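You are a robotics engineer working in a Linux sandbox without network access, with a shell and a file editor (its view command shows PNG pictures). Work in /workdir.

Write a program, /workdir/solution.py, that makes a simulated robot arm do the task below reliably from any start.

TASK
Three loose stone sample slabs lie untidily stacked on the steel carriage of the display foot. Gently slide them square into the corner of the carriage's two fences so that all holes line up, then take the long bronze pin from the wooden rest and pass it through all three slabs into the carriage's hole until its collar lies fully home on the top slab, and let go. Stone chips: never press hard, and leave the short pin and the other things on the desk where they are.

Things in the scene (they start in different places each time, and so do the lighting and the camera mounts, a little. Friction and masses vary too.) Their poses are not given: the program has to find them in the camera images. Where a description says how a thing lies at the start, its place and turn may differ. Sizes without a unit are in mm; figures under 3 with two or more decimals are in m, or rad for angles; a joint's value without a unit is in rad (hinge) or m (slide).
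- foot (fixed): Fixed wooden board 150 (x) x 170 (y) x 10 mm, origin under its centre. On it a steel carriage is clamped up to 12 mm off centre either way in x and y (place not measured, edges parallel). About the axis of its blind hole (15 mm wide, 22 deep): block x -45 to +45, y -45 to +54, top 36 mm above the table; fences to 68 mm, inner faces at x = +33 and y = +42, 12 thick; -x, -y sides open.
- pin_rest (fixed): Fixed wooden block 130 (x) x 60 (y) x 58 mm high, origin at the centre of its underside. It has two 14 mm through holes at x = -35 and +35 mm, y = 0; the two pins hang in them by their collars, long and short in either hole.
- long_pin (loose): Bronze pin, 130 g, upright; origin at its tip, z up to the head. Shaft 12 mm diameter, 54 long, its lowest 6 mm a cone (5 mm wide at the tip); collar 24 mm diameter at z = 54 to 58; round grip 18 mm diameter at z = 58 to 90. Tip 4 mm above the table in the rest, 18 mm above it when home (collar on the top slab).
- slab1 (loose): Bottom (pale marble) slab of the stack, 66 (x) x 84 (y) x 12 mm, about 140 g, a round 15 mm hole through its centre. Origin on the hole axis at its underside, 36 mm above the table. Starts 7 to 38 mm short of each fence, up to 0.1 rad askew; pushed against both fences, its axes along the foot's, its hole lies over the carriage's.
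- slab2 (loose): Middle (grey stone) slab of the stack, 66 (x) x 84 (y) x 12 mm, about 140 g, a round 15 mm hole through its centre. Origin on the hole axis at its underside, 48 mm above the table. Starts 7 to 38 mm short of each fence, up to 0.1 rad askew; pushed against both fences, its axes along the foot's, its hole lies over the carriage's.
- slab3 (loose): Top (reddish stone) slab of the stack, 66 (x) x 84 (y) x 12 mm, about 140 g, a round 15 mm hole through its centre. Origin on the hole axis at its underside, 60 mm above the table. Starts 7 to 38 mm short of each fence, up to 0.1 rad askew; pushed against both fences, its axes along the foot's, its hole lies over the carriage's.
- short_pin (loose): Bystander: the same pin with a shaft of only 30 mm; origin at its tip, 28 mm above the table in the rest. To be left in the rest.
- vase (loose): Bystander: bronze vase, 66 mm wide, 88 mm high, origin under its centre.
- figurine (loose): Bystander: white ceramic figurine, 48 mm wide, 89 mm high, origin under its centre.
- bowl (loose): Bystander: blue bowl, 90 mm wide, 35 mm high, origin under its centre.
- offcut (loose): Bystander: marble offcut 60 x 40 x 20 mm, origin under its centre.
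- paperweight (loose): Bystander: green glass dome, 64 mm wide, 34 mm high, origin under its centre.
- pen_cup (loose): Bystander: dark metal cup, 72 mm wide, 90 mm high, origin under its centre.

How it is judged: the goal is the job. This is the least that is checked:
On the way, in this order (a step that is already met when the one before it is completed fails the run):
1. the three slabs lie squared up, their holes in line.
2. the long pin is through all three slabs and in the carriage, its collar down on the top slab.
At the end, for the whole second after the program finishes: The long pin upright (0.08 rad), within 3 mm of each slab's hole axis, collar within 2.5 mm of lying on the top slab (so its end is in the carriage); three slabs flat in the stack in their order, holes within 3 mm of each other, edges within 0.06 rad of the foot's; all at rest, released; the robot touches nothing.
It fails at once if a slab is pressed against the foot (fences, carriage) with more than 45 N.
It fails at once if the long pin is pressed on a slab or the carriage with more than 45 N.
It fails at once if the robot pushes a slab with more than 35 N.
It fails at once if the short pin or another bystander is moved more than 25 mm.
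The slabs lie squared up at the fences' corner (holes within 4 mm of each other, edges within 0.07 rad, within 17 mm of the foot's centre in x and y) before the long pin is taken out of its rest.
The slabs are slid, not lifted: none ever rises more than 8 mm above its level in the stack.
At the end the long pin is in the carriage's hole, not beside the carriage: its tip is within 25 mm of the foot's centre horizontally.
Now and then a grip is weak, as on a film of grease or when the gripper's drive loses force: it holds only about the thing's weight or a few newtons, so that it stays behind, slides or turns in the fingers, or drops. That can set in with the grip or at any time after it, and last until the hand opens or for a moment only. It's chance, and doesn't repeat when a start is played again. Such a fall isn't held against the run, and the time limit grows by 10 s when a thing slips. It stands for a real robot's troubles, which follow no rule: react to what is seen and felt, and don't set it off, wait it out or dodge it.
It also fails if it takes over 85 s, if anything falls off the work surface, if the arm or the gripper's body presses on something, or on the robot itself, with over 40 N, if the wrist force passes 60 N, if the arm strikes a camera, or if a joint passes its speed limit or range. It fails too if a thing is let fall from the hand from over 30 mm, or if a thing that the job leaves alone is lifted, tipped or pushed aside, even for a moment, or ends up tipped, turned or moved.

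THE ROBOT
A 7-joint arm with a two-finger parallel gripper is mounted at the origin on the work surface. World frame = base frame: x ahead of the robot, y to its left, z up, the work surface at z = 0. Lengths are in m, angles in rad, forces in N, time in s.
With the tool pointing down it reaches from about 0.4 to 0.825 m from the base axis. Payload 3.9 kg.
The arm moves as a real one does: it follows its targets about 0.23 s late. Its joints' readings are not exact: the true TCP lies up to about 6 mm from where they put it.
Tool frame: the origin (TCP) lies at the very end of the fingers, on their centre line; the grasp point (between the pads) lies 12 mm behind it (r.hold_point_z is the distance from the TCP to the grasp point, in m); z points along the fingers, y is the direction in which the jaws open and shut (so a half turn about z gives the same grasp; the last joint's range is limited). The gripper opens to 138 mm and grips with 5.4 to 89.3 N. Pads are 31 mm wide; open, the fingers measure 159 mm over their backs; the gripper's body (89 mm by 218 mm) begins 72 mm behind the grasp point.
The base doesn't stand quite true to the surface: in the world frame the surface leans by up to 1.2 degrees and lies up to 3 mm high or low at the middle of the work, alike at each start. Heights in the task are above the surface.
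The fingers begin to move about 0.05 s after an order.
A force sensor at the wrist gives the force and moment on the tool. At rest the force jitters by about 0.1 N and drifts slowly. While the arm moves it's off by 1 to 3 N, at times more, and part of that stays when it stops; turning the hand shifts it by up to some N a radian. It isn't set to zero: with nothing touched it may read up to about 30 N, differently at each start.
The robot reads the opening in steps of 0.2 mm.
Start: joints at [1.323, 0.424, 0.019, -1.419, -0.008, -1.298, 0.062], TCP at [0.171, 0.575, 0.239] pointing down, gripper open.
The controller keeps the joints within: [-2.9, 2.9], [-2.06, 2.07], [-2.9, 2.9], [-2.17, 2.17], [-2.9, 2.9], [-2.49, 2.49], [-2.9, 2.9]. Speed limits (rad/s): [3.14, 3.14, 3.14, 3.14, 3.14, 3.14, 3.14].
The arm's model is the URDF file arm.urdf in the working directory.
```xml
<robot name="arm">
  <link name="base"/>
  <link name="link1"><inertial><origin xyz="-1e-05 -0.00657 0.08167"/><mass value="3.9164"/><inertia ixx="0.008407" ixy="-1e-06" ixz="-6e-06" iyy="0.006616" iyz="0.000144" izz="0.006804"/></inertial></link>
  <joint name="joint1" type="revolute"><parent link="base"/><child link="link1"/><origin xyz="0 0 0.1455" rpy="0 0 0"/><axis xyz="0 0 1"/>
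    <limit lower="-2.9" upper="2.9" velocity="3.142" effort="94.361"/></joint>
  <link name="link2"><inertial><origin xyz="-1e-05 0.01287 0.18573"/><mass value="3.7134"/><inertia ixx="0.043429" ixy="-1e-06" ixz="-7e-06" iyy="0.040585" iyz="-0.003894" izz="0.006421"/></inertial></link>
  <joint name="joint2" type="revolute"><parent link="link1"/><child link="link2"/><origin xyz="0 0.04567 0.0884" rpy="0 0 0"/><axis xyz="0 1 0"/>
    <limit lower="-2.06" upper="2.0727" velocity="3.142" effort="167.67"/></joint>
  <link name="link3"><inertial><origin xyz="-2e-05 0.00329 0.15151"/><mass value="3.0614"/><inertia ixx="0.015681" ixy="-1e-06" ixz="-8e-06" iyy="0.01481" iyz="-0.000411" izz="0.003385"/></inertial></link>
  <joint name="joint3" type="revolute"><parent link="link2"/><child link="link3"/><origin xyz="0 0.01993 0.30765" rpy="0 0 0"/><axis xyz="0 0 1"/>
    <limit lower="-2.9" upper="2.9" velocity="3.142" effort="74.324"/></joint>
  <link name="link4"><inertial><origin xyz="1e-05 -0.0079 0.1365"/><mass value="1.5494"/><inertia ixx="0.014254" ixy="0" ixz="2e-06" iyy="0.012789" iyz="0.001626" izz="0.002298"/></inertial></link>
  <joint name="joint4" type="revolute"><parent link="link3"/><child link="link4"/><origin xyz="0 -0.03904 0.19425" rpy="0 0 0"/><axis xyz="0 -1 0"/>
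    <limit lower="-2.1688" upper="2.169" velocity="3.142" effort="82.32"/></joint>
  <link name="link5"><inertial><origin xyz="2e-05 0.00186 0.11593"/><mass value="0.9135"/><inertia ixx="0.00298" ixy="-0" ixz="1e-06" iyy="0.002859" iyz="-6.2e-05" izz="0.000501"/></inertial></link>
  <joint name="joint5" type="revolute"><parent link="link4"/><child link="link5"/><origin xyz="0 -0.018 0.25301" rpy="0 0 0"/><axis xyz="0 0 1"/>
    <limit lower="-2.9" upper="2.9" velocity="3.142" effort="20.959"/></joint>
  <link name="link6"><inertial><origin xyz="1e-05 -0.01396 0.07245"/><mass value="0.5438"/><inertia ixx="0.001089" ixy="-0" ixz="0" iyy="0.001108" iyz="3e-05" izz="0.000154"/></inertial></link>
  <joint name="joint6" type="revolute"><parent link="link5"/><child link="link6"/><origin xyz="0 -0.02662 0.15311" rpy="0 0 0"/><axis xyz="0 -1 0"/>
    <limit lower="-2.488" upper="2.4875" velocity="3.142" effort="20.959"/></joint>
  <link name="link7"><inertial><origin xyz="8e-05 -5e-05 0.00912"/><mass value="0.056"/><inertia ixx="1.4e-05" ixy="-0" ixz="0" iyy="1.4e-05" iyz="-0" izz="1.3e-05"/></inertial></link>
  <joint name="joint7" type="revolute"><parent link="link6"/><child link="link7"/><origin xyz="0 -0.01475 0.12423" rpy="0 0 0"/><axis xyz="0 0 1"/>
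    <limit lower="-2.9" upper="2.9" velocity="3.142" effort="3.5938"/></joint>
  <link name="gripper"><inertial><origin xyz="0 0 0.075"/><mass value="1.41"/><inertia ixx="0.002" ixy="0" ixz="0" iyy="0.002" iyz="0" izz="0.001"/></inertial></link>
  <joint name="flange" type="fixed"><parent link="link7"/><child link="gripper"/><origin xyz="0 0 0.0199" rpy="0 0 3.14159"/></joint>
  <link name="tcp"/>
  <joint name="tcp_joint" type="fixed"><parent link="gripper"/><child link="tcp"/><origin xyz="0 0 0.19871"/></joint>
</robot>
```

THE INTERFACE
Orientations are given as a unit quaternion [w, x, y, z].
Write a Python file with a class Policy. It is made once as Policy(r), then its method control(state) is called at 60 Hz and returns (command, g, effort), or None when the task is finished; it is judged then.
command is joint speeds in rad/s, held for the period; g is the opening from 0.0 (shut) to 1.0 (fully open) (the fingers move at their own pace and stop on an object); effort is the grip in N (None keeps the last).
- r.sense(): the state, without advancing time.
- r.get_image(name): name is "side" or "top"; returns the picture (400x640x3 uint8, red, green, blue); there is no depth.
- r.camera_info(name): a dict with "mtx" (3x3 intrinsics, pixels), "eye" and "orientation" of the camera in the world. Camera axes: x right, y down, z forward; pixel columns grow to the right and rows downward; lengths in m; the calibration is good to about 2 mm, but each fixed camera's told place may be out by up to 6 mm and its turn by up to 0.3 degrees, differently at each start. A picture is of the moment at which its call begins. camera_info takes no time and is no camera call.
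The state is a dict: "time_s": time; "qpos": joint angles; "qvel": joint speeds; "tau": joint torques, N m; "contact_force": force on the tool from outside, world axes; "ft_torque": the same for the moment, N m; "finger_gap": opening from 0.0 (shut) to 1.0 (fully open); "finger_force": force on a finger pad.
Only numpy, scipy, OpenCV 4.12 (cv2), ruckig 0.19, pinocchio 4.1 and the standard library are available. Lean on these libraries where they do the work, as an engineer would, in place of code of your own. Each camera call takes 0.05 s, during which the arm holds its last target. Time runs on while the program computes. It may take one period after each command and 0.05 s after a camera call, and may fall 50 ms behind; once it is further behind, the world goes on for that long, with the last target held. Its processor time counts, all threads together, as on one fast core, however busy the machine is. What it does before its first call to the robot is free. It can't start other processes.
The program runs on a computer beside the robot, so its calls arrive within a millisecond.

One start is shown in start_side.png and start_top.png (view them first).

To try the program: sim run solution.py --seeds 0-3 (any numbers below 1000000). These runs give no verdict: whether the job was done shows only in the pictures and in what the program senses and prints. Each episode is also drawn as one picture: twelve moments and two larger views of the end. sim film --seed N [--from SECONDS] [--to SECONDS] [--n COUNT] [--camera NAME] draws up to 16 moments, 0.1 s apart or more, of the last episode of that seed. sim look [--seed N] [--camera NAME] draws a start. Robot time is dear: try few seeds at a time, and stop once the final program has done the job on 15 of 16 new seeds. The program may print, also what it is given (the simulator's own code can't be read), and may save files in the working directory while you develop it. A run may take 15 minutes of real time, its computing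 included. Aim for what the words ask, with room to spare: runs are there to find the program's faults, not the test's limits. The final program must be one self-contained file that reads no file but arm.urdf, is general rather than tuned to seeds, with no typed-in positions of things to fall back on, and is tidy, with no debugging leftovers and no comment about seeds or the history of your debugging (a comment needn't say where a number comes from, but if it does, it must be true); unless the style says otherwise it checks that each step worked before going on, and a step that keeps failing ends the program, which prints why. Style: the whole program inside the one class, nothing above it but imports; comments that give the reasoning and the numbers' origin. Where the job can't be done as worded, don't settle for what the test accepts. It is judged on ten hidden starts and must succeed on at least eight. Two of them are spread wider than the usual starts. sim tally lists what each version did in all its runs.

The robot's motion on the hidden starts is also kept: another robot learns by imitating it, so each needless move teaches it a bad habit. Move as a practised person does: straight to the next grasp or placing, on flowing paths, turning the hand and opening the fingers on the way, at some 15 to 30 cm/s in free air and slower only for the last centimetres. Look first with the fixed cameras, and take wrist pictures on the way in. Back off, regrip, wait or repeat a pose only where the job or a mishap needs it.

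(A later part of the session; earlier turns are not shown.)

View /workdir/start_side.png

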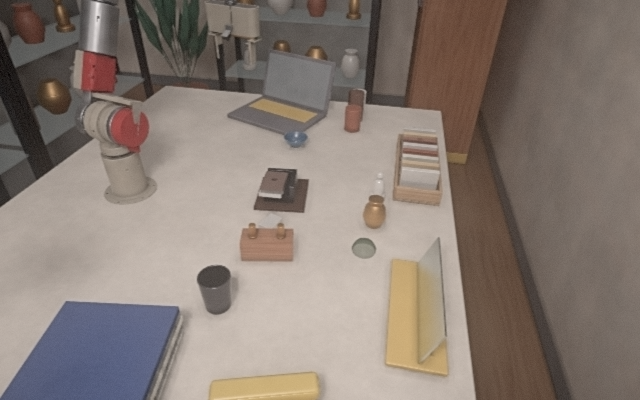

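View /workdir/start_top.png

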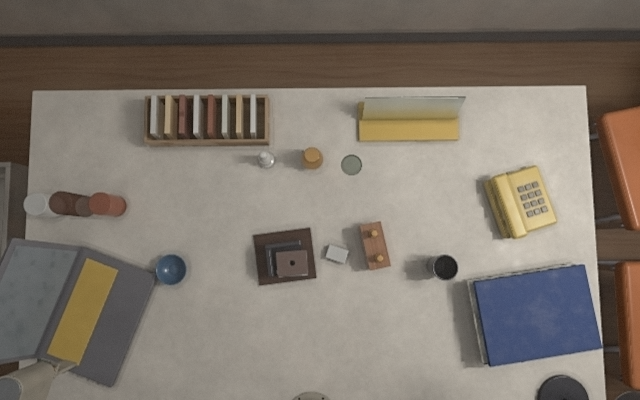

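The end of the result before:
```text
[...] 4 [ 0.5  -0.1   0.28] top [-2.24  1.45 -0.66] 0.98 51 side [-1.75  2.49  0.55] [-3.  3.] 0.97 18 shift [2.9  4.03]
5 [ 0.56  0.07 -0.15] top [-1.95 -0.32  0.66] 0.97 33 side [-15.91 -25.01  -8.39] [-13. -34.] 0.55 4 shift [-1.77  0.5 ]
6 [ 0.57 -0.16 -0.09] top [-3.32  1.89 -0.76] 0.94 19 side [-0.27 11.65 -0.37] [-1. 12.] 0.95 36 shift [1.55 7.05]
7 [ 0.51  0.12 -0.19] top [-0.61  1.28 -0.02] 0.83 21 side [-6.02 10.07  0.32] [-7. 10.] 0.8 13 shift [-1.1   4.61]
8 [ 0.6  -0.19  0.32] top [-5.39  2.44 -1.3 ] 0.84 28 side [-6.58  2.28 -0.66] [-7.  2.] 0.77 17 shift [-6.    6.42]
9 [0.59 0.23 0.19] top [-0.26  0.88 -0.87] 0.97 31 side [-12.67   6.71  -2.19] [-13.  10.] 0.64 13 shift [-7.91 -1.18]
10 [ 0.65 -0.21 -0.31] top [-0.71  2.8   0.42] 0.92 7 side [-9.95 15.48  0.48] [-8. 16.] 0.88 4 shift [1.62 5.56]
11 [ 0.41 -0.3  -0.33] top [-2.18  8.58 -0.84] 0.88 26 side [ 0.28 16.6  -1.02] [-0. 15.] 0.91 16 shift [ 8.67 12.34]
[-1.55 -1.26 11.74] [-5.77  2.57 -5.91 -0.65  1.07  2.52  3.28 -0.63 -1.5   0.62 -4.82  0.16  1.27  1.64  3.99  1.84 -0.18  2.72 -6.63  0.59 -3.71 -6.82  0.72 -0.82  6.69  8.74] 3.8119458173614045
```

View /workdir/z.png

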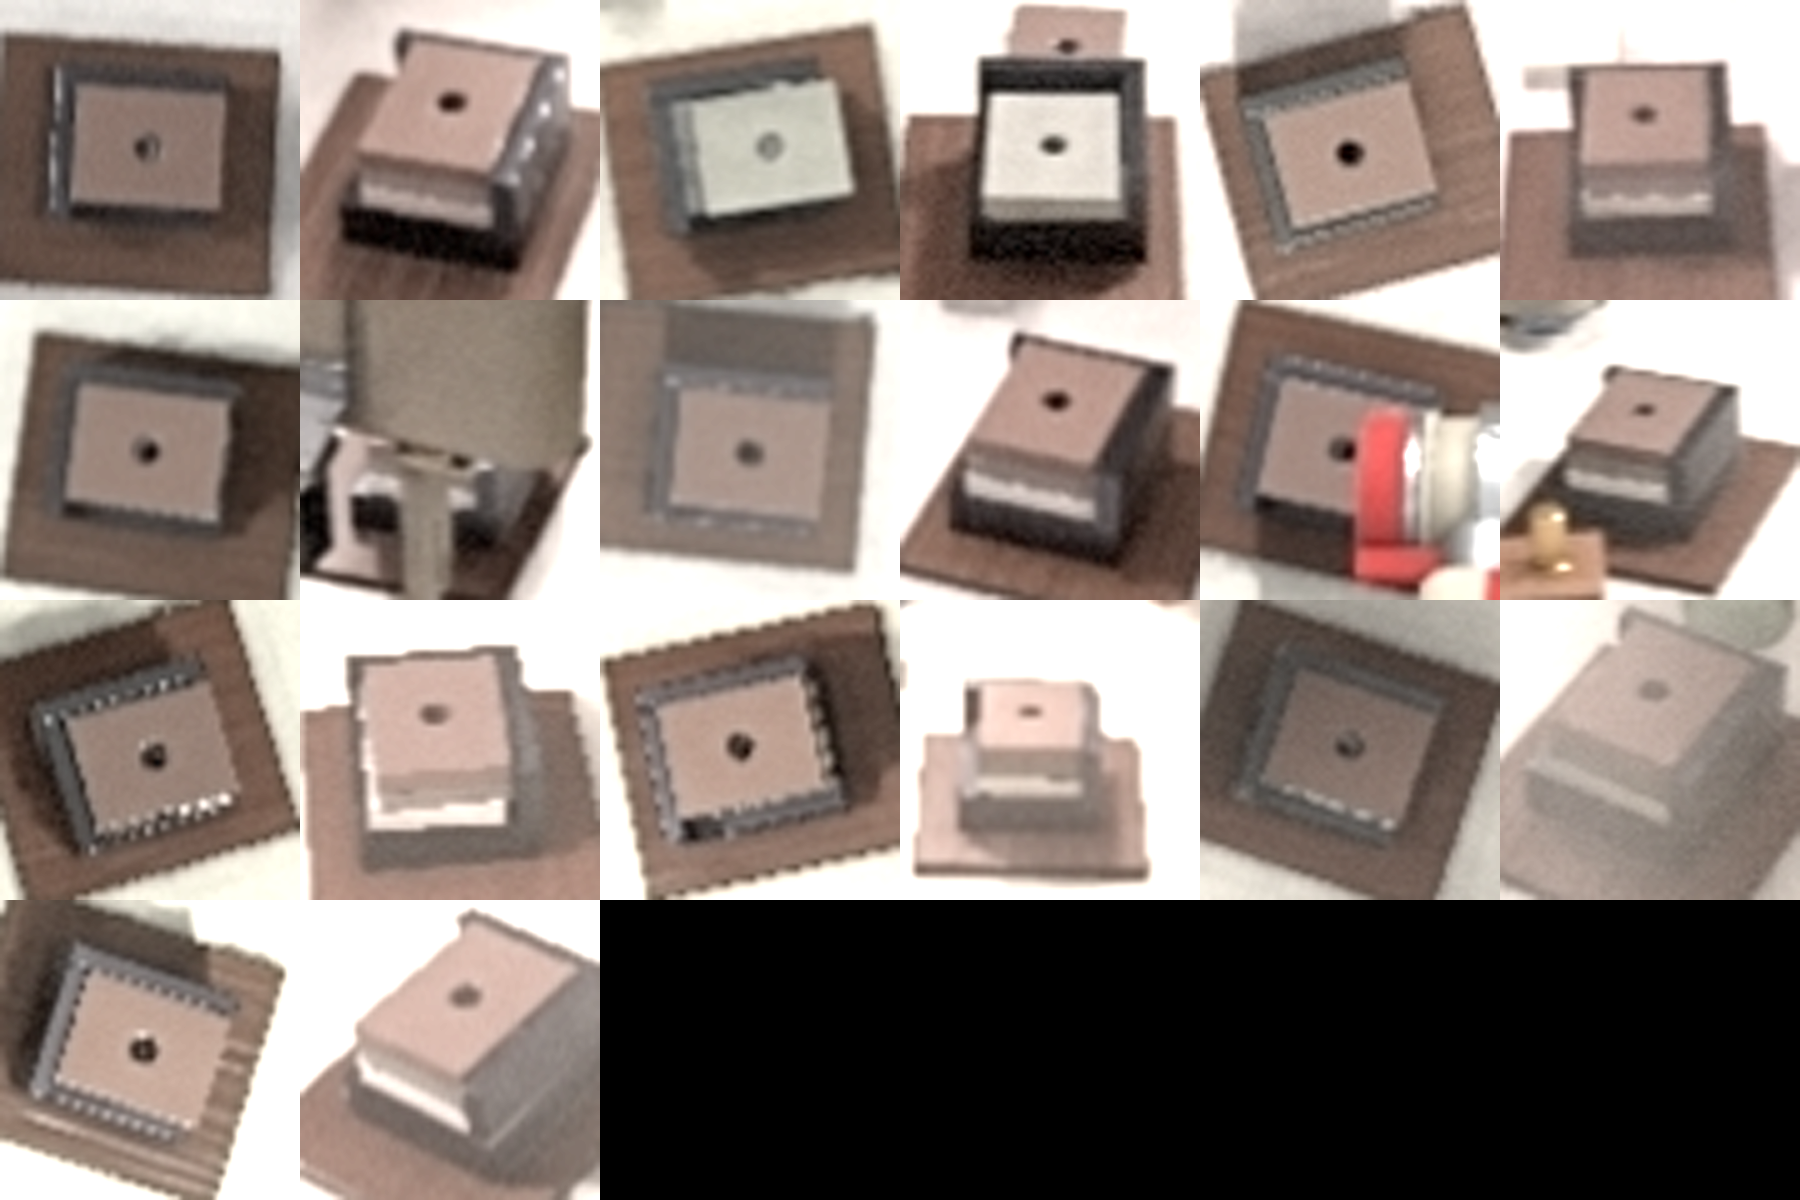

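```bash
cd /workdir; cat > dev/an2.py <<'E'
from common import *
from vis import Vis
np.set_printoptions(precision=1,suppress=True,linewidth=200)
V=Vis();D=load()
runs={2:2,4:5,5:3,6:6,7:4,8:10,9:8,10:11,11:9}
def fence(cam,feat,foot):
    view,n=V.plan_view(cam,feat,foot,.068,(.08,.08),.001)
    X,Y=np.mgrid[-65:66,-65:66]
    depth=np.maximum(X-39,Y-48);span=(X>-40)&(Y>-40)
    k=np.zeros(X.shape,np.float32)
    for m,w in((abs(depth)<=5,1),((depth>6)&(depth<=10),-.5),((depth<-6)&(depth>=-10),-.5)):
        k+=w*(m&span)/(m&span).sum()
    sc=cv2.matchTemplate(view,k,cv2.TM_CCORR)
    i=np.array(np.unravel_index(sc.argmax(),sc.shape))-15
    return np.r_[V.place(foot,[*(i*.001),0])[:2],foot[2]],sc.max(),i
rel=lambda a,b:1e3*V.place((0,0,-b[2]),[*(a-b)[:2],0])[:2]
for k,d in enumerate(D):
    c=V.camera(d['top_i']);img=np.mean(d['top'][:2],0).astype(np.float32);foot,rest,car,slab,hole,q=V.survey(c,img)
    p=car
    if k in runs:
        L,P=pickle.load(open('runs/r%03d.pkl'%runs[k],'rb'));top=[p for p in P if p[0]=='top'][0]
        p,qq,sc,h=V.find_slab(c,top[1].astype(np.float32),car)
    lg=np.log(img+5)
    print(k,k in runs,rel(p,car),*[(rel(p,f[0]),round(float(f[1]),2),f[2]) for f in(fence(c,x,foot) for x in(lg[...,2],lg[...,2]-.7*lg[...,0]))])
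E
python3 dev/an2.py
```

```text
0 False [0. 0.] (array([ 1.2, -1.5]), 0.43, array([10,  8])) (array([ 1.2, -1.5]), 0.19, array([10,  8]))
1 False [0. 0.] (array([2.2, 1.8]), 0.45, array([-13,   4])) (array([2.2, 1.8]), 0.2, array([-13,   4]))
2 True [0.8 5.1] (array([ 1.9, -1.5]), 0.31, array([8, 5])) (array([ 1.9, -1.5]), 0.14, array([8, 5]))
3 False [0. 0.] (array([-1. , -0.3]), 0.25, array([10,  3])) (array([-1. , -0.3]), 0.11, array([10,  3]))
4 True [-2.2  1.4] (array([-0.5,  0.7]), 0.35, array([7, 9])) (array([-0.5,  0.7]), 0.15, array([7, 9]))
5 True [-2.  -0.3] (array([-0.8,  2.6]), 0.33, array([11,  1])) (array([-0.8,  1.6]), 0.15, array([11,  2]))
6 True [-3.3  1.9] (array([-1.7,  0.8]), 0.24, array([-11, -12])) (array([-0.7,  0.8]), 0.11, array([-12, -12]))
7 True [-0.6  1.3] (array([0.9, 1.8]), 0.46, array([-1, -6])) (array([0.9, 1.8]), 0.19, array([-1, -6]))
8 True [-5.4  2.4] (array([-2.2, -2.2]), 0.62, array([-6, -1])) (array([-2.2, -2.2]), 0.26, array([-6, -1]))
9 True [-0.3  0.9] (array([0.6, 1.7]), 0.52, array([-3, -1])) (array([0.6, 1.7]), 0.21, array([-3, -1]))
10 True [-0.7  2.8] (array([0.7, 0.4]), 0.33, array([-1,  0])) (array([0.7, 0.4]), 0.14, array([-1,  0]))
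11 True [-2.2  8.6] (array([0.1, 0.1]), 0.75, array([ 1, -4])) (array([ 0.1, -0.9]), 0.27, array([ 1, -3]))
12 False [0. 0.] (array([0.3, 1.3]), 0.35, array([  7, -14])) (array([0.3, 1.3]), 0.16, array([  7, -14]))
13 False [0. 0.] (array([-3.6,  0.1]), 0.4, array([11, -5])) (array([-4.6,  0.1]), 0.15, array([12, -5]))
14 False [0. 0.] (array([0., 3.]), 0.4, array([1, 3])) (array([0., 2.]), 0.15, array([1, 4]))
15 False [0. 0.] (array([-0.3, -5.2]), 0.24, array([13,  6])) (array([-0.3, -5.2]), 0.1, array([13,  6]))
16 False [0. 0.] (array([1.4, 2.5]), 0.58, array([ -9, -12])) (array([1.4, 3.5]), 0.27, array([ -9, -13]))
17 False [0. 0.] (array([ 2.3, -4.6]), 0.23, array([-13,  -2])) (array([ 2.3, -5.6]), 0.11, array([-13,  -1]))
18 False [0. 0.] (array([3.2, 0.6]), 0.56, array([-12,  -6])) (array([3.2, 1.6]), 0.25, array([-12,  -7]))
19 False [0. 0.] (array([-4.3, -0.1]), 0.13, array([13,  9])) (array([-4.3, -0.1]), 0.06, array([13,  9]))
20 False [0. 0.] (array([2.8, 0.5]), 0.48, array([-7,  5])) (array([2.8, 0.5]), 0.19, array([-7,  5]))
21 False [0. 0.] (array([ 0.8, -6.7]), 0.29, array([ 3, -7])) (array([ 0.8, -6.7]), 0.14, array([ 3, -7]))
22 False [0. 0.] (array([-0.3,  1.1]), 0.44, array([  2, -13])) (array([-0.3,  1.1]), 0.2, array([  2, -13]))
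23 False [0. 0.] (array([ 0.9, -0.6]), 0.59, array([-1, -7])) (array([ 0.9, -0.6]), 0.21, array([-1, -7]))
```

```bash
cd /workdir; cat > solution.py <<'E'
from collections import deque

import cv2
import numpy as np
import pinocchio as pin
from ruckig import ControlInterface, InputParameter, OutputParameter, Result, Ruckig, Synchronization
from scipy.spatial.transform import Rotation


class Policy:
    """Square three slabs into the fences' corner, find the long pin by feel, and pin the stack.

    The job is a generator that yields once per control period. All places are in the desk
    frame: the frame of the arm's joint readings, tilted so that z is the height over the desk.
    A pose on the desk is (x, y, yaw); the hand's is (x, y, z, yaw, pitch, joint 3).
    """

    class Failed(Exception):
        """A step kept failing; the message says why."""

    # --- The arm and its cell ---
    DT = 1 / 60
    # The controller's first target. The first reading is still settling, up to 0.01 rad off it.
    START = np.array([1.323, 0.424, 0.019, -1.419, -0.008, -1.298, 0.062])
    # The arm's lag measures as 0.08 s of delay plus a 0.15 s filter; leading the path undoes most of the filter.
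    LEAD = 0.13
    # The desk's lean and height, the same at each start: a plane fitted to six fingertip touches.
    DESK_TURN = Rotation.from_rotvec([-0.0017, 0.01885, 0]).as_matrix()
    DESK_ORIGIN = np.array([0, 0, 0.0069])
    # Touches also showed the fingertips 1.8 mm lower than read per radian of elbow swing, and the
    # readings turned about the base by 0.01 rad against the cameras' world.
    ELBOW_SAG = 0.0018
    BASE_TURN = Rotation.from_rotvec([0, 0, 0.01]).as_matrix()
    FREE_SPEED = 0.28
    FULL_OPENING = 0.138
    FINGER_HALF_WIDTH = 0.0155
    FINGER_THICKNESS = 0.0115

    # --- Sizes from the task ---
    SLAB_HALF = np.array([0.033, 0.042])
    STACK_TOP = 0.072
    REST_TOP = 0.058
    SHAFT, COLLAR, HEAD_LENGTH, HEAD_RADIUS = 0.054, 0.004, 0.032, 0.009

    # --- Heights of the fingertips ---
    PUSH_Z = 0.0415   # between the carriage (36 mm) and the top of the lowest slab (48 mm)
    NUDGE_Z = 0.087   # the top 7 mm of a pin's head in the rest
    CLEAR_Z = 0.12    # over the tallest thing about, the pins' heads at 94 mm
    CARRY_Z = 0.185   # the same for the tip of the held pin, even if it has slid down a little
    # The fingertips stop 2.5 mm over the collar, so the pin can't slide up further than that.
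    TIP_BELOW = SHAFT + COLLAR + 0.0025

    UP = np.array([0.0, 0.0, 1.0])

    def __init__(self, r):
        self.r = r
        self.model = pin.buildModelFromUrdf("arm.urdf")
        self.data = self.model.createData()
        self.tcp = self.model.getFrameId("tcp")
        self.q_path, self.q_sent = self.START.copy(), self.START.copy()
        p, R = self.forward(self.START)
        self.goal = np.array([*p, np.arctan2(R[1, 0], R[0, 0]), 0, self.START[2]])
        self.planner, self.path, self.next_path = Ruckig(6, self.DT), InputParameter(6), OutputParameter(6)
        self.path.current_position = self.goal
        # Braking harder than this throws the links across the joints' backlash.
        self.path.max_acceleration = [0.5, 0.5, 0.7, 4, 2, 1.5]
        self.path.max_jerk = [3, 3, 5, 20, 10, 8]
        # Height runs on its own clock, so that rising, crossing and descending merge into arcs.
        self.path.per_dof_synchronization = [Synchronization.No if axis == 2 else Synchronization.Phase
                                             for axis in range(6)]
        self.aim(speed=self.FREE_SPEED)
        self.opening, self.effort = self.FULL_OPENING, 30.0
        self.wrenches, self.trail = deque(maxlen=12), deque(maxlen=10)
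        self.steps = self.job()

    def control(self, state):
        self.p, self.R = self.forward(state["qpos"])
        self.gap = state["finger_gap"] * self.FULL_OPENING
        # finger_force is the mean over both fingers, and far quieter than the wrist sensor.
        self.touch = 2 * state["finger_force"]
        self.wrenches.append(np.array([state["contact_force"], state["ft_torque"]]) @ self.DESK_TURN)
        self.trail.append(self.p)
        try:
            next(self.steps)
        except StopIteration:
            return None
        except self.Failed as why:
            print("Giving up:", why)
            return None
        self.arrived = self.planner.update(self.path, self.next_path) == Result.Finished
        self.next_path.pass_to_input(self.path)
        q = self.inverse(self.path.current_position, self.q_path)
        # Staying inside the limits keeps q_sent equal to the controller's own target.
        ahead = np.clip(q + self.LEAD * (q - self.q_path) / self.DT,
                        self.model.lowerPositionLimit + 0.02, self.model.upperPositionLimit - 0.02)
        speeds = np.clip((ahead - self.q_sent) / self.DT, -2.5, 2.5)
        self.q_path, self.q_sent = q, self.q_sent + speeds * self.DT
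        return speeds, float(np.clip(self.opening / self.FULL_OPENING, 0, 1)), self.effort

    # ------------------------------------------------------------------ the job

    def job(self):
        self.survey()
        for _ in range(3):
            yield from self.square_stack()
            yield from self.reach_for_nudge(self.pins[0], self.FIRST_DOUBT)
            if self.stack_looks_square():
                break
        else:
            raise self.Failed("the slabs won't lie square in the corner")
        yield from self.find_long_pin()
        for _ in range(5):
            yield from self.take_upright_pin(self.long_pin)
            if (yield from self.carry_to_stack()) and (yield from self.insert()):
                print("The pin is home.")
                return
            raise self.Failed("the pin slipped")
        raise self.Failed("the pin kept slipping from the fingers")

    def square_stack(self):
        """Push the stack to the +x fence with the fingers' sides, then to the +y fence with a finger's back."""
        yaw = self.carriage[2]
        # The lower slabs stick out up to 9 mm past the top one; the camera is good to about 14 mm.
        x_home, y_home = -self.SLAB_HALF - [self.FINGER_HALF_WIDTH, self.FINGER_THICKNESS]
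        slab_x, slab_y, _ = self.local([*self.slab[:2], 0])
        x_out, y_out = x_home + slab_x - 0.023, y_home + slab_y - 0.023
        x_round = x_home - 0.014
        elbow = self.elbow_for([self.at(x_out, slab_y, self.PUSH_Z), self.at(x_round, y_out, self.PUSH_Z),
                                self.pins[0] * 0.96 + self.REST_TOP * self.UP])
        # Fingers 30 mm apart give two contacts, which turn skewed slabs square as they slide.
        yield from self.hop(self.at(x_out, slab_y + 0.004), self.PUSH_Z, yaw=yaw, elbow=elbow, opening=0.03)
        yield from self.move(within=0.006)
        yield from self.push(0, x_home, hug=0.0)
        self.opening = 0.0
        yield from self.move(xy=self.at(x_round, y_out), speed=0.15, within=0.02)
        yield from self.move(xy=self.at(-0.002, y_out), within=0.01)
        yield from self.push(1, y_home, hug=0.25)

    def push(self, axis, home, hug):
        """Push along a carriage axis until the slabs stall at the fence, then draw clear of them.

        The arm gives far more round the base than along its reach, so a straight command would
        drag the slabs sideways. The hand steers by force instead, leaning on the other fence with
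        the share `hug` of the push.
        """
        axes = self.place((0, 0, self.carriage[2]), np.eye(3))
        ahead, aside = axes[axis], axes[1 - axis]
        zero = self.wrench(12)[1]
        while True:
            short = home - self.local(self.p)[axis]
            if self.touch == 0:
                zero += 0.2 * (self.wrench(1)[1] - zero)
            # The moment over its 0.2 m lever gives the side force with a third of the force reading's noise.
            side_force = np.cross(self.wrench(2)[1] - zero, -self.UP) @ aside / 0.2
            steer = np.clip(0.005 * (side_force + hug * self.touch), -0.015, 0.015) if self.touch else 0.0
            self.creep(ahead * (0.05 if short > 0.018 and self.touch < 6 else 0.018) + aside * steer)
            # Sliding takes up to 6 N; a fence shows as more than that with no headway for 0.15 s.
            if self.touch > 18 or (self.touch > 9 and (self.p - self.trail[0]) @ ahead < 0.0004):
                break
            if short < -0.025:
                raise self.Failed("the push met no fence")
            yield
        self.halt()
        if short > 0.022:
            raise self.Failed("the slabs jammed short of the fence")
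        self.shift_scene(-short * ahead)
        # A finger that rises or opens while it still presses would take the slabs along.
        yield from self.move(xy=self.p - 0.014 * ahead, speed=0.1, within=0.004)
        for _ in range(60):
            if self.touch == 0 and self.local(self.p)[axis] < home - 0.004:
                return
            yield
        raise self.Failed("the fingers won't come clear of the slabs")

    # How far a pin may be from where it's expected: by the camera, and once one pin has been felt.
    FIRST_DOUBT, LATER_DOUBT = 0.007, 0.003

    def find_long_pin(self):
        """Only the heads show and they are alike, so tell the pins by their play, lifting neither."""
        for turn, index in enumerate((0, 1, 0)):
            if turn:
                yield from self.reach_for_nudge(self.pins[index], self.LATER_DOUBT)
            is_long, centre = yield from self.nudge(self.pins[index], hasty=turn == 0)
            if is_long:
                self.long_pin = centre
                return
            self.pins += centre - self.pins[index]
        raise self.Failed("neither pin has the long one's play")

    def reach_for_nudge(self, place, doubt):
        """Straddle a pin's head off centre, so that only the outer finger meets it on closing."""
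        # The jaws lie along the arm's reach: across it the hand would float off in the backlash.
        self.outward = self.rest * [1, 1, 0] / np.linalg.norm(self.rest[:2])
        bearing = np.arctan2(self.outward[1], self.outward[0])
        offset = doubt + 0.008   # room for the pin's play and the hand's give
        yield from self.hop(place - offset * self.outward, self.NUDGE_Z, early=0.008,
                            over=self.CLEAR_Z if self.goal[2] < self.STACK_TOP else 0.106,
                            yaw=bearing + np.copysign(np.pi / 2, self.goal[3] - bearing),
                            opening=2 * (offset + self.HEAD_RADIUS + doubt + 0.002))
        yield from self.move()
        yield from self.settle(0.001)

    def nudge(self, place, hasty):
        """Lean a pin in its hole with one pad. Returns whether it's the long one, and where it now stands.

        The head gives until the shaft's end meets the wall of the hole, where the force steps up,
        and then on to a hard stop. Measured: step and stop after 0.7 and 2.6 mm for the long
        pin, 1.5 and 4.6 mm for the short. If `hasty`, a pin with no step by 1.2 mm is let go at
        once, which leans the short pin by only 3 degrees. A pin is called long only at its stop.
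        """
        wide, first, leaning, give = self.opening, None, [], 0.0
        while True:
            self.opening -= (0.024 if first is None else 0.012) * self.DT
            yield
            pad = self.p @ self.outward + self.gap / 2
            if self.gap < 2 * self.HEAD_RADIUS + 0.001:
                raise self.Failed("the pin isn't where the camera put it")
            if first is None:
                first = pad if self.touch else None
                continue
            give = first - pad - 0.00012 * self.touch   # less the contacts' own 0.12 mm/N
            if give < 0.0005:
                leaning = leaning[-2:] + [self.touch]
            no_step = hasty and give > 0.0011 and self.touch < 1.3 * max(leaning, default=0)
            hasty = hasty and give <= 0.0011
            if no_step or give > 0.0033 or self.touch > (3.5 if give > 0.002 else 7):
                break
        self.opening = wide
        # With very high friction a pin stays stuck at its step, which tells them apart as well.
        is_long = not no_step and (0.002 < give <= 0.0033 or give < 0.0011)
        slid = 0.0011 if give > 0.002 else 0.0
        yield from self.wait(0.1)
        return is_long, place + (first - self.HEAD_RADIUS - slid - place @ self.outward) * self.outward

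    def take_upright_pin(self, place):
        """Turn the jaws across the nudge: that fixed the pin along the pads, closing fixes it between them."""
        self.opening = 0.046
        yield from self.move(xy=place, z=self.REST_TOP + self.TIP_BELOW - self.SHAFT, speed=0.06,
                             yaw=np.arctan2(self.outward[1], self.outward[0]))
        yield from self.settle(0.0007)
        self.opening, self.effort = 0.0, 30.0
        for _ in range(60):
            yield
            if self.touch > self.effort:
                break
        yield from self.wait(0.1)
        self.tip_in_hand = np.array([(place - self.p) @ self.outward, 0, self.TIP_BELOW])
        # The hand floats to the pin as the jaws close; lift from where it is.
        self.halt(np.cross(self.UP, self.outward))

    def holding(self):
        return self.gap > 0.01

    def tip(self):
        return self.p + self.R @ self.tip_in_hand

    def over_hole(self, yaw, pitch=0.0):
        """Where the fingertips are when the held pin's tip is at the mouth of the stack's hole."""
        return self.at(0, 0, self.STACK_TOP) - self.hand_turn(yaw, pitch) @ self.tip_in_hand

    def carry_to_stack(self):
        """Draw the pin out and bring it over the hole. Returns False as soon as it's lost."""
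        def motions():
            # Gently at first: the hand swerves a few millimetres while the joints reverse.
            yield from self.move(z=self.CARRY_Z, speed=0.07, within=self.CARRY_Z - self.p[2] - 0.015)
            mouth = self.over_hole(self.carriage[2])
            yield from self.hop(mouth, mouth[2] + 0.03, over=self.CARRY_Z, clear=0.155, yaw=self.carriage[2])
            yield from self.move(within=0.002)
        for _ in motions():
            if not self.holding():
                self.aim_to_stop()
                return False
            yield
        return True

    def insert(self):
        """Pass the pin through the stack and let go. Returns whether it's home."""
        self.seen_pin = self.find_held_tip()
        mouth = self.over_hole(self.goal[3])
        self.effort = 20.0
        yield from self.move(xy=mouth, z=mouth[2] + 0.004, speed=0.08, within=0.003)
        yield from self.settle(0.0008, axes=2)
        zero = self.wrench(10)[0, 2]
        while True:
            depth = self.STACK_TOP - self.tip()[2]
            self.creep(-self.UP * (0.018 if depth < 0.007 else 0.035 if depth < self.SHAFT - 0.008 else 0.012))
            if self.wrench(2)[0, 2] - zero > 5 or depth > self.SHAFT + 0.005:
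                break
            yield
        self.halt(self.UP)
        self.depth = depth
        yield from self.wait(0.1)
        self.opening = 0.05
        yield from self.wait(0.25)
        yield from self.move(z=0.165, speed=0.2)
        return depth > self.SHAFT - 0.0015

    # ------------------------------------------------------------------ seeing

    def survey(self):
        """Find the foot, its carriage, the top slab and the pin rest in the top camera."""
        self.cameras = {name: self.camera(self.r.camera_info(name)) for name in ("top", "side")}
        image = (self.picture("top") + self.picture("top")) / 2
        logs = np.log(image + 5)
        redness = logs[..., 0] - logs[..., 2]
        foot = self.find_rectangle(-logs.mean(2), (0.15, 0.17), 0.01, plain=0.0)
        foot, foot_fit = self.fit_outline("top", -image.mean(2), foot, (0.075, 0.085), (0, 0.01), 0.012)
        rest = self.find_rectangle(redness, (0.13, 0.06), self.REST_TOP, plain=1.5)
        self.rest, rest_fit = self.fit_outline("top", redness, rest, (0.065, 0.03), (0, self.REST_TOP), 0.012)
        self.carriage = self.find_fences(logs[..., 2] - 0.7 * logs[..., 0], foot)
        self.slab, slab_fit = self.find_slab("top", image, np.r_[self.at(-0.022, -0.022)[:2], foot[2]])
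        for name, fit in (("foot", foot_fit), ("pin rest", rest_fit), ("top slab", slab_fit)):
            if fit < 0.45:
                raise self.Failed(f"the {name} can't be made out")
        self.pins = np.array(sorted(self.place(self.rest, [[-0.035, 0, 0], [0.035, 0, 0]]), key=np.linalg.norm))

    def stack_looks_square(self):
        """Check the top slab against the fences, unless the arm hides it: then the stalled pushes must do."""
        self.empty_desk = {name: self.picture(name) for name in self.cameras}
        slab, fit = self.find_slab("top", self.empty_desk["top"], self.carriage)
        self.check = (self.local([*slab[:2], 0]), slab[2] - self.carriage[2], fit)
        if fit < 0.8:
            return True
        self.slab = slab
        return self.local([*slab[:2], 0])[:2].min() > -0.005 and abs(slab[2] - self.carriage[2]) < 0.04

    def find_held_tip(self):
        return None

    def shift_scene(self, shift):
        """A touch has shown the cameras' error: move them and all they saw by `shift`."""
        for pose in (self.carriage, self.slab, self.rest, *self.pins, self.cameras["top"][1]):
            pose[:2] += shift[:2]

    def picture(self, name):
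        return self.r.get_image(name).astype(np.float32)

    def camera(self, info):
        """A camera as (matrix from a ray in the desk frame to a pixel, eye)."""
        to_desk = self.BASE_TURN @ self.DESK_TURN.T
        R = to_desk @ Rotation.from_quat(np.roll(info["orientation"], -1)).as_matrix()
        return np.asarray(info["mtx"]) @ R.T, to_desk @ (np.asarray(info["eye"]) - self.DESK_ORIGIN)

    def sample(self, name, image, points):
        """The image's values at a two-dimensional array of points in space."""
        matrix, eye = self.cameras[name]
        pixels = ((points - eye) @ matrix.T).astype(np.float32)
        return cv2.remap(image, pixels[..., :2] / pixels[..., 2:], None, cv2.INTER_LINEAR,
                         borderMode=cv2.BORDER_REPLICATE)

    def plan_view(self, name, image, pose, z, n, step):
        """The level plane at height z, n cells to each side of a pose; rows run along its x, columns its y."""
        matrix, eye = self.cameras[name]
        corner, next_row, next_column = self.place(pose, np.array([[-n, -n, 0], [1 - n, -n, 0], [-n, 1 - n, 0]]) * step)
        H = matrix @ np.column_stack([next_column - corner, next_row - corner, corner + z * self.UP - eye])
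        return cv2.warpPerspective(image, H, (2 * n + 1, 2 * n + 1), flags=cv2.INTER_LINEAR | cv2.WARP_INVERSE_MAP,
                                   borderMode=cv2.BORDER_REPLICATE)

    def peak(self, score, pose, step):
        """The pose of the best cell of a score map that is centred on `pose`."""
        cell = np.array(np.unravel_index(score.argmax(), score.shape)) - len(score) // 2
        return np.r_[self.place(pose, [*cell * step, 0])[:2], pose[2]]

    def find_rectangle(self, feature, size, z, plain):
        """The rectangle within reach whose weakest side stands out most; `plain` penalises a busy inside."""
        step, n = 0.005, 110
        a, b = np.round(np.array(size) / 2 / step).astype(int)
        below_camera = self.cameras["top"][1][:2]
        x, y = np.ogrid[-n:n + 1, -n:n + 1]
        found = []
        for yaw in np.arange(-1.5, 1.6, 0.1):
            frame = (*below_camera, yaw)
            view = self.plan_view("top", feature, frame, z, n, step)
            strips = ((cv2.blur(view, (2 * b - 3, 1)), a, 0), (cv2.blur(view, (1, 2 * a - 3)), b, 1))
            sides = [np.roll(strip, sign * (half - 1), axis) - np.roll(strip, sign * (half + 2), axis)
                     for strip, half, axis in strips for sign in (1, -1)]
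            inside = (2 * b - 3, 2 * a - 3)
            spread = np.sqrt(np.abs(cv2.blur(view ** 2, inside) - cv2.blur(view, inside) ** 2))
            score = np.min(sides, 0) + 0.25 * np.mean(sides, 0) - plain * spread
            base = self.place((0, 0, -yaw), [*-below_camera, 0])
            reach = np.hypot(x * step - base[0], y * step - base[1])
            score[(reach < 0.35) | (reach > 0.8) | (np.hypot(x, y) > n - b - 3)] = -np.inf
            found.append((score.max(), self.peak(score, frame, step)))
        return max(found, key=lambda item: item[0])[1]

    def fit_outline(self, name, feature, pose, half, heights, search):
        """Refine a box's pose on the fall of `feature` across its silhouette.

        Returns the pose and the share of the edge points that lie within 1.5 mm of the outline.
        """
        corners = np.array([[1, -1, 0], [1, 1, 0], [-1, 1, 0], [-1, -1, 0], [1, -1, 0]]) * [*half, 0]
        normals = np.repeat([[1, 0, 0], [0, 1, 0], [-1, 0, 0], [0, -1, 0]], 16, axis=0)
        points = np.vstack([np.linspace(0.9 * a + 0.1 * b, 0.1 * a + 0.9 * b, 16) for a, b in zip(corners, corners[1:])])
        # A side that faces the camera shows, so there the silhouette is its lower edge.
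        eye = self.place((0, 0, -pose[2]), self.cameras[name][1] - [*pose[:2], 0])
        points[:, 2] = np.where(np.sum((eye - points) * normals, 1) > 0, *heights)
        # Unknowns: shift in x and y, turn, and an even swelling of the outline by blur.
        A = np.c_[normals[:, :2], np.cross(points, normals)[:, 2], np.ones(len(points))]
        for reach in (search, 0.005, 0.004):
            across = np.arange(-reach - 0.002, reach + 0.0021, 0.0005)
            profile = self.sample(name, feature, self.place(pose, points[:, None] + across[:, None] * normals[:, None]))
            fall = np.maximum(profile[:, :-8] - profile[:, 8:], 0) + 1e-9
            crest = np.maximum(fall - 0.6 * fall.max(1, keepdims=True), 0)
            offsets = crest @ across[4:-4] / crest.sum(1)
            weights = strength = np.minimum(fall.max(1) / np.median(fall.max(1)), 1)
            for _ in range(5):
                change = np.linalg.lstsq(A * weights[:, None], offsets * weights, rcond=None)[0]
                misses = offsets - A @ change
                weights = strength / np.hypot(1, misses / 0.001)
            pose = np.r_[self.place(pose, [*change[:2], 0])[:2], pose[2] + change[2]]
        return pose, np.mean(np.abs(misses) < 0.0015)

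    def find_fences(self, steeliness, foot):
        """The carriage's pose from the L of the fences' tops, searched to 15 mm about the foot's centre."""
        x, y = np.mgrid[-65:66, -65:66]
        off_ridge = np.where((x > -40) & (y > -40), np.maximum(x - 39, y - 48), 99)
        bands = ((abs(off_ridge) <= 5, 1), (abs(off_ridge - 8.5) < 2, -0.5), (abs(off_ridge + 8.5) < 2, -0.5))
        template = sum(weight * band / band.sum() for band, weight in bands).astype(np.float32)
        view = self.plan_view("top", steeliness, foot, 0.068, 80, 0.001)
        return self.peak(cv2.matchTemplate(view, template, cv2.TM_CCORR), foot, 0.001)

    def find_slab(self, name, image, near):
        """The top slab's pose and fit: first its hole, a spot in an even ring, then the outline of its colour."""
        grey = np.log(self.plan_view(name, image, near, self.STACK_TOP, 56, 0.001).mean(2) + 5)
        radius = np.hypot(*np.mgrid[-26:27, -26:27])
        disc, ring = radius < 6, (radius > 11) & (radius < 26)

        def mean(values, mask):
            return cv2.matchTemplate(values, (mask / mask.sum()).astype(np.float32), cv2.TM_CCORR)
        level = mean(grey, ring)
        spot = np.abs(mean(grey ** 2, disc) - 2 * level * mean(grey, disc) + level ** 2) ** 0.5
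        pose = self.peak(spot / (np.abs(mean(grey ** 2, ring) - level ** 2) ** 0.5 + 0.02), near, 0.001)
        colour = np.median(self.plan_view(name, image, pose, self.STACK_TOP, 26, 0.001)[ring], 0)
        likeness = -np.minimum(np.linalg.norm(image - colour, axis=2) / np.linalg.norm(colour), 0.3)
        return self.fit_outline(name, likeness, pose, self.SLAB_HALF, (self.STACK_TOP,) * 2, 0.007)

    # ------------------------------------------------------------------ moving

    def hop(self, xy, z, over=CLEAR_Z, clear=0.098, early=0.03, opening=None, **turns):
        """An arc: rise to `over`, set off once past `clear`, and start down to z `early` before the end."""
        self.aim(z=over, speed=self.FREE_SPEED)
        while self.p[2] < clear:
            yield
        if opening is not None:
            self.opening = opening
        here = self.goal.copy()
        self.aim(xy=xy, **turns)
        there = self.goal.copy()
        # A straight line between far places cuts too close to the base for the elbow: bow it outwards.
        way = (there - here)[:2]
        share = -here[:2] @ way / max(way @ way, 1e-9)
        if 0.2 < share < 0.8 and np.linalg.norm(here[:2] + share * way) < 0.44:
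            self.goal = (here + there) / 2
            self.aim(xy=self.goal[:2] * 0.5 / np.linalg.norm(self.goal[:2]))
            while self.left(2) > 0.13:
                yield
            self.goal = there
            self.aim()
        while self.left(2) > early:
            yield
        self.aim(z=z)

    def move(self, within=0.0, **target):
        """Go to a target; with `within`, hand over that far before it so the next move blends in."""
        self.aim(**target)
        while not self.arrived and self.left(3) >= within:
            yield

    def aim(self, xy=None, z=None, yaw=None, pitch=None, elbow=None, speed=None):
        if xy is not None:
            self.goal[:2] = xy[:2]
        for axis, value in enumerate((z, yaw, pitch, elbow), 2):
            if value is not None:
                self.goal[axis] = value
        if speed is not None:
            self.path.max_velocity = [speed, speed, speed, 1.8, 1.0, 0.8]
        self.path.control_interface = ControlInterface.Position
        self.path.target_position, self.path.target_velocity = self.goal, [0.0] * 6
        self.arrived = False

    def creep(self, velocity):
        self.path.control_interface = ControlInterface.Velocity
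        self.path.target_velocity = [*velocity, 0, 0, 0]

    def aim_to_stop(self):
        velocity = np.array(self.path.current_velocity)
        self.goal = self.path.current_position + 0.35 * velocity
        self.aim()

    def halt(self, along=None):
        """Stop dead; `along` a direction, also take back what the path has run ahead of the hand."""
        self.goal = np.array(self.path.current_position)
        if along is not None:
            self.goal[:3] += along * ((self.p - self.goal[:3]) @ along)
        self.path.current_position = self.goal
        self.path.current_velocity = self.path.current_acceleration = [0.0] * 6
        self.q_path = self.inverse(self.goal, self.q_path)
        self.aim()

    def left(self, axes):
        return np.linalg.norm((self.goal - self.path.current_position)[:axes])

    def settle(self, tolerance, axes=3):
        """Give the controller up to 0.8 s to work off the backlash."""
        for _ in range(48):
            if np.linalg.norm((self.p - self.goal[:3])[:axes]) < tolerance:
                return
            yield

    def wait(self, seconds):
        for _ in range(round(seconds / self.DT)):
            yield

    def wrench(self, count):
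        """Force and moment at the wrist, as two rows, over the last `count` readings."""
        return np.mean(list(self.wrenches)[-count:], 0)

    # ------------------------------------------------------------------ geometry

    @staticmethod
    def place(pose, points):
        """Points given in a pose's frame, in the desk frame."""
        c, s = np.cos(pose[2]), np.sin(pose[2])
        return np.asarray(points, float) @ np.array([[c, s, 0], [-s, c, 0], [0, 0, 1]]) + [pose[0], pose[1], 0]

    def at(self, x, y, z=0.0):
        """A point given about the carriage's hole."""
        return self.place(self.carriage, [x, y, z])

    def local(self, point):
        return self.place((0, 0, -self.carriage[2]), np.asarray(point) - [*self.carriage[:2], 0])

    @staticmethod
    def hand_turn(yaw, pitch):
        return Rotation.from_euler("ZYX", [yaw, pitch, np.pi]).as_matrix()

    def forward(self, q):
        pin.framesForwardKinematics(self.model, self.data, q)
        frame = self.data.oMf[self.tcp]
        p = self.DESK_TURN.T @ (frame.translation - self.DESK_ORIGIN) + self.ELBOW_SAG * q[2] * self.UP
        return p, self.DESK_TURN.T @ frame.rotation

    def inverse(self, hand, q, rounds=2):
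        """Newton steps from q on the six joints other than joint 3, which the hand's pose names."""
        q, free = q.copy(), [0, 1, 3, 4, 5, 6]
        q[2] = hand[5]
        wanted = self.hand_turn(hand[3], hand[4])
        for _ in range(rounds):
            p, R = self.forward(q)
            error = np.r_[self.DESK_TURN @ (hand[:3] - p), self.DESK_TURN @ pin.log3(wanted @ R.T)]
            J = pin.computeFrameJacobian(self.model, self.data, q, self.tcp, pin.LOCAL_WORLD_ALIGNED)[:, free]
            q[free] += np.clip(J.T @ np.linalg.solve(J @ J.T + 1e-5 * np.eye(6), error), -0.4, 0.4)
        return q

    def elbow_for(self, points):
        """The least sideways swing of the elbow that keeps joint 4 off its limit at the point nearest the base."""
        point = min(points, key=lambda p: np.linalg.norm(p[:2]))
        bearing = np.arctan2(point[1], point[0])
        q = np.r_[bearing, self.START[1:]]
        for elbow in np.arange(0, -1.55, -0.1):
            q = self.inverse(np.r_[point, bearing, 0, elbow], q, rounds=8)
            if q[3] > self.model.lowerPositionLimit[3] + 0.06:
                return elbow
        raise self.Failed("the work is too close to the base")
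E
cat > dev/logw.py <<'E'

import pickle, os, time
np.set_printoptions(precision=1,suppress=True,linewidth=200)
class Policy(Policy):
    def __init__(s,r):
        s.log=[];s.pics=[];super().__init__(r)
    def control(s,st):
        s.t=st['time_s']
        out=super().control(st)
        s.log.append(np.r_[st['time_s'],s.path.current_position[:3],s.p,st['contact_force'],st['ft_torque'],st['finger_gap'],st['finger_force'],s.opening/.138,s.q_path,st['qpos']])
        if out is None or len(s.log)==4800:
            if out is None: s.picture('top');s.picture('side')
            f='runs/s_%d_%d.pkl'%(time.time()%1e6,os.getpid())
            for g in('last.pkl',f): pickle.dump((np.array(s.log),s.pics),open(g,'wb'))
            print('log',f)
        return out
    def picture(s,c):
        im=super().picture(c)
        s.pics.append((c,im.astype(np.uint8),{k:(v[0].copy(),v[1].copy()) for k,v in s.cameras.items()},(s.p,s.R),s.t,{k:np.copy(getattr(s,k,0)) for k in('carriage','tip_in_hand','long_pin','rest')}))
        return im
    def shift_scene(s,d):
        print('t %.1f shift'%s.t,d[:2]*1e3,'F %.1f'%s.touch,'local',s.local(s.p)*1e3,'car %.3f %.3f %.2f el %.1f'%(*s.carriage,s.goal[5]));super().shift_scene(d)
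    def stack_looks_square(s):
        a=super().stack_looks_square();print('square',a,s.check[0][:2]*1e3,'%.3f %.2f'%s.check[1:]);return a
    def nudge(s,place,hasty):
        n=len(s.log);a=yield from super().nudge(place,hasty)
        L=np.array(s.log[n:]);L=L[np.argmax(L[:,14]>0):];pad=L[:,4:7]@s.outward+L[:,13]*.069;tr=(pad[0]-pad)*1e3
        print('t %.1f nudge'%s.t,a[0],'err %.1f max travel %.1f mingap %.0f'%((a[1]-place)@s.outward*1e3,tr.max(),L[:,13].min()*138),' '.join('%.1f:%.1f'%(x,2*y) for x,y in zip(tr[::3],L[::3,14])));return a
    def insert(s):
        s.picture('side');print('t %.1f in hand'%s.t,s.tip_in_hand*1e3);n=len(s.log)
        a=yield from super().insert()
        L=np.array(s.log[n:]);i=L[:,6].argmin();loc=np.array([s.local(p) for p in L[:,4:7]])*1e3
        j=np.argmax(L[:,6]<.134)
        print('t %.1f insert'%s.t,a,'depth %.1f'%(s.depth*1e3),'entry',loc[j],'seat',loc[i],'Fmax',np.abs(L[j:i+10,7:10]-L[j-8:j,7:10].mean(0)).max(0),'T',np.abs(L[j:i-12,10:12]-L[j-8:j,10:12].mean(0)).max(0)*5);return a
E
cat > dev/run.sh <<'E'
#!/bin/bash
cd /workdir; cat solution.py dev/logw.py $2 > dev/_run.py; sim run dev/_run.py --seeds $1
E
chmod +x dev/run.sh; dev/run.sh 8-8; python3 dev/pl.py 0 100
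```

View /workdir/z.png

```text
seed 8: ran (28.27 s, 0.09 s of it while the program computed)
  peaks (forces smoothed over 0.04 s; joint_speed as a share of its limit): {'wrist_N': 11.19, 'joint_speed': 0.58}
  printed:
    t 5.5 shift [-3.7 -1.2] F 9.0 local [-52.4 -19.7  40.9] car 0.601 -0.176 0.33 el 0.0
    t 9.1 shift [ 0.5 -1.6] F 9.4 local [ -2.7 -55.2  42.9] car 0.597 -0.177 0.33 el 0.0
    square True [-2.5 -2.1] -0.010 0.95
    t 13.9 nudge False err 3.3 max travel 1.5 mingap 47 0.0:0.1 -0.0:0.1 -0.3:0.0 -0.0:0.0 -0.1:0.0 0.0:0.3 0.2:0.4 0.4:0.6 0.7:0.6 1.0:0.7 1.3:0.7 1.1:0.2
    t 17.3 nudge True err -0.8 max travel 3.3 mingap 26 0.0:0.4 -0.1:0.0 -0.3:0.0 -0.1:0.1 -0.1:0.0 -0.0:0.3 0.1:0.5 0.3:0.7 0.5:0.8 0.8:0.8 0.9:1.1 1.1:1.2 1.2:1.4 1.4:1.6 1.7:1.7 1.9:1.8 2.2:1.7 2.6:1.8 2.8:2.0 2.9:2.4 3.0:2.7 3.1:3.1 3.2:3.5 3.3:4.0
    t 22.7 in hand [-0.4  0.  60.5]
    t 26.9 insert True depth 54.4 entry [  1.    0.8 133.8] seat [ 0.4  0.7 76.1] Fmax [0.9 1.2 8.4] T [0.9 0.7]
    The pin is home.
    log runs/s_219793_23267.pkl
seed 8 drawn, picture: /workdir/pics/film_41_8.png
1 run
```

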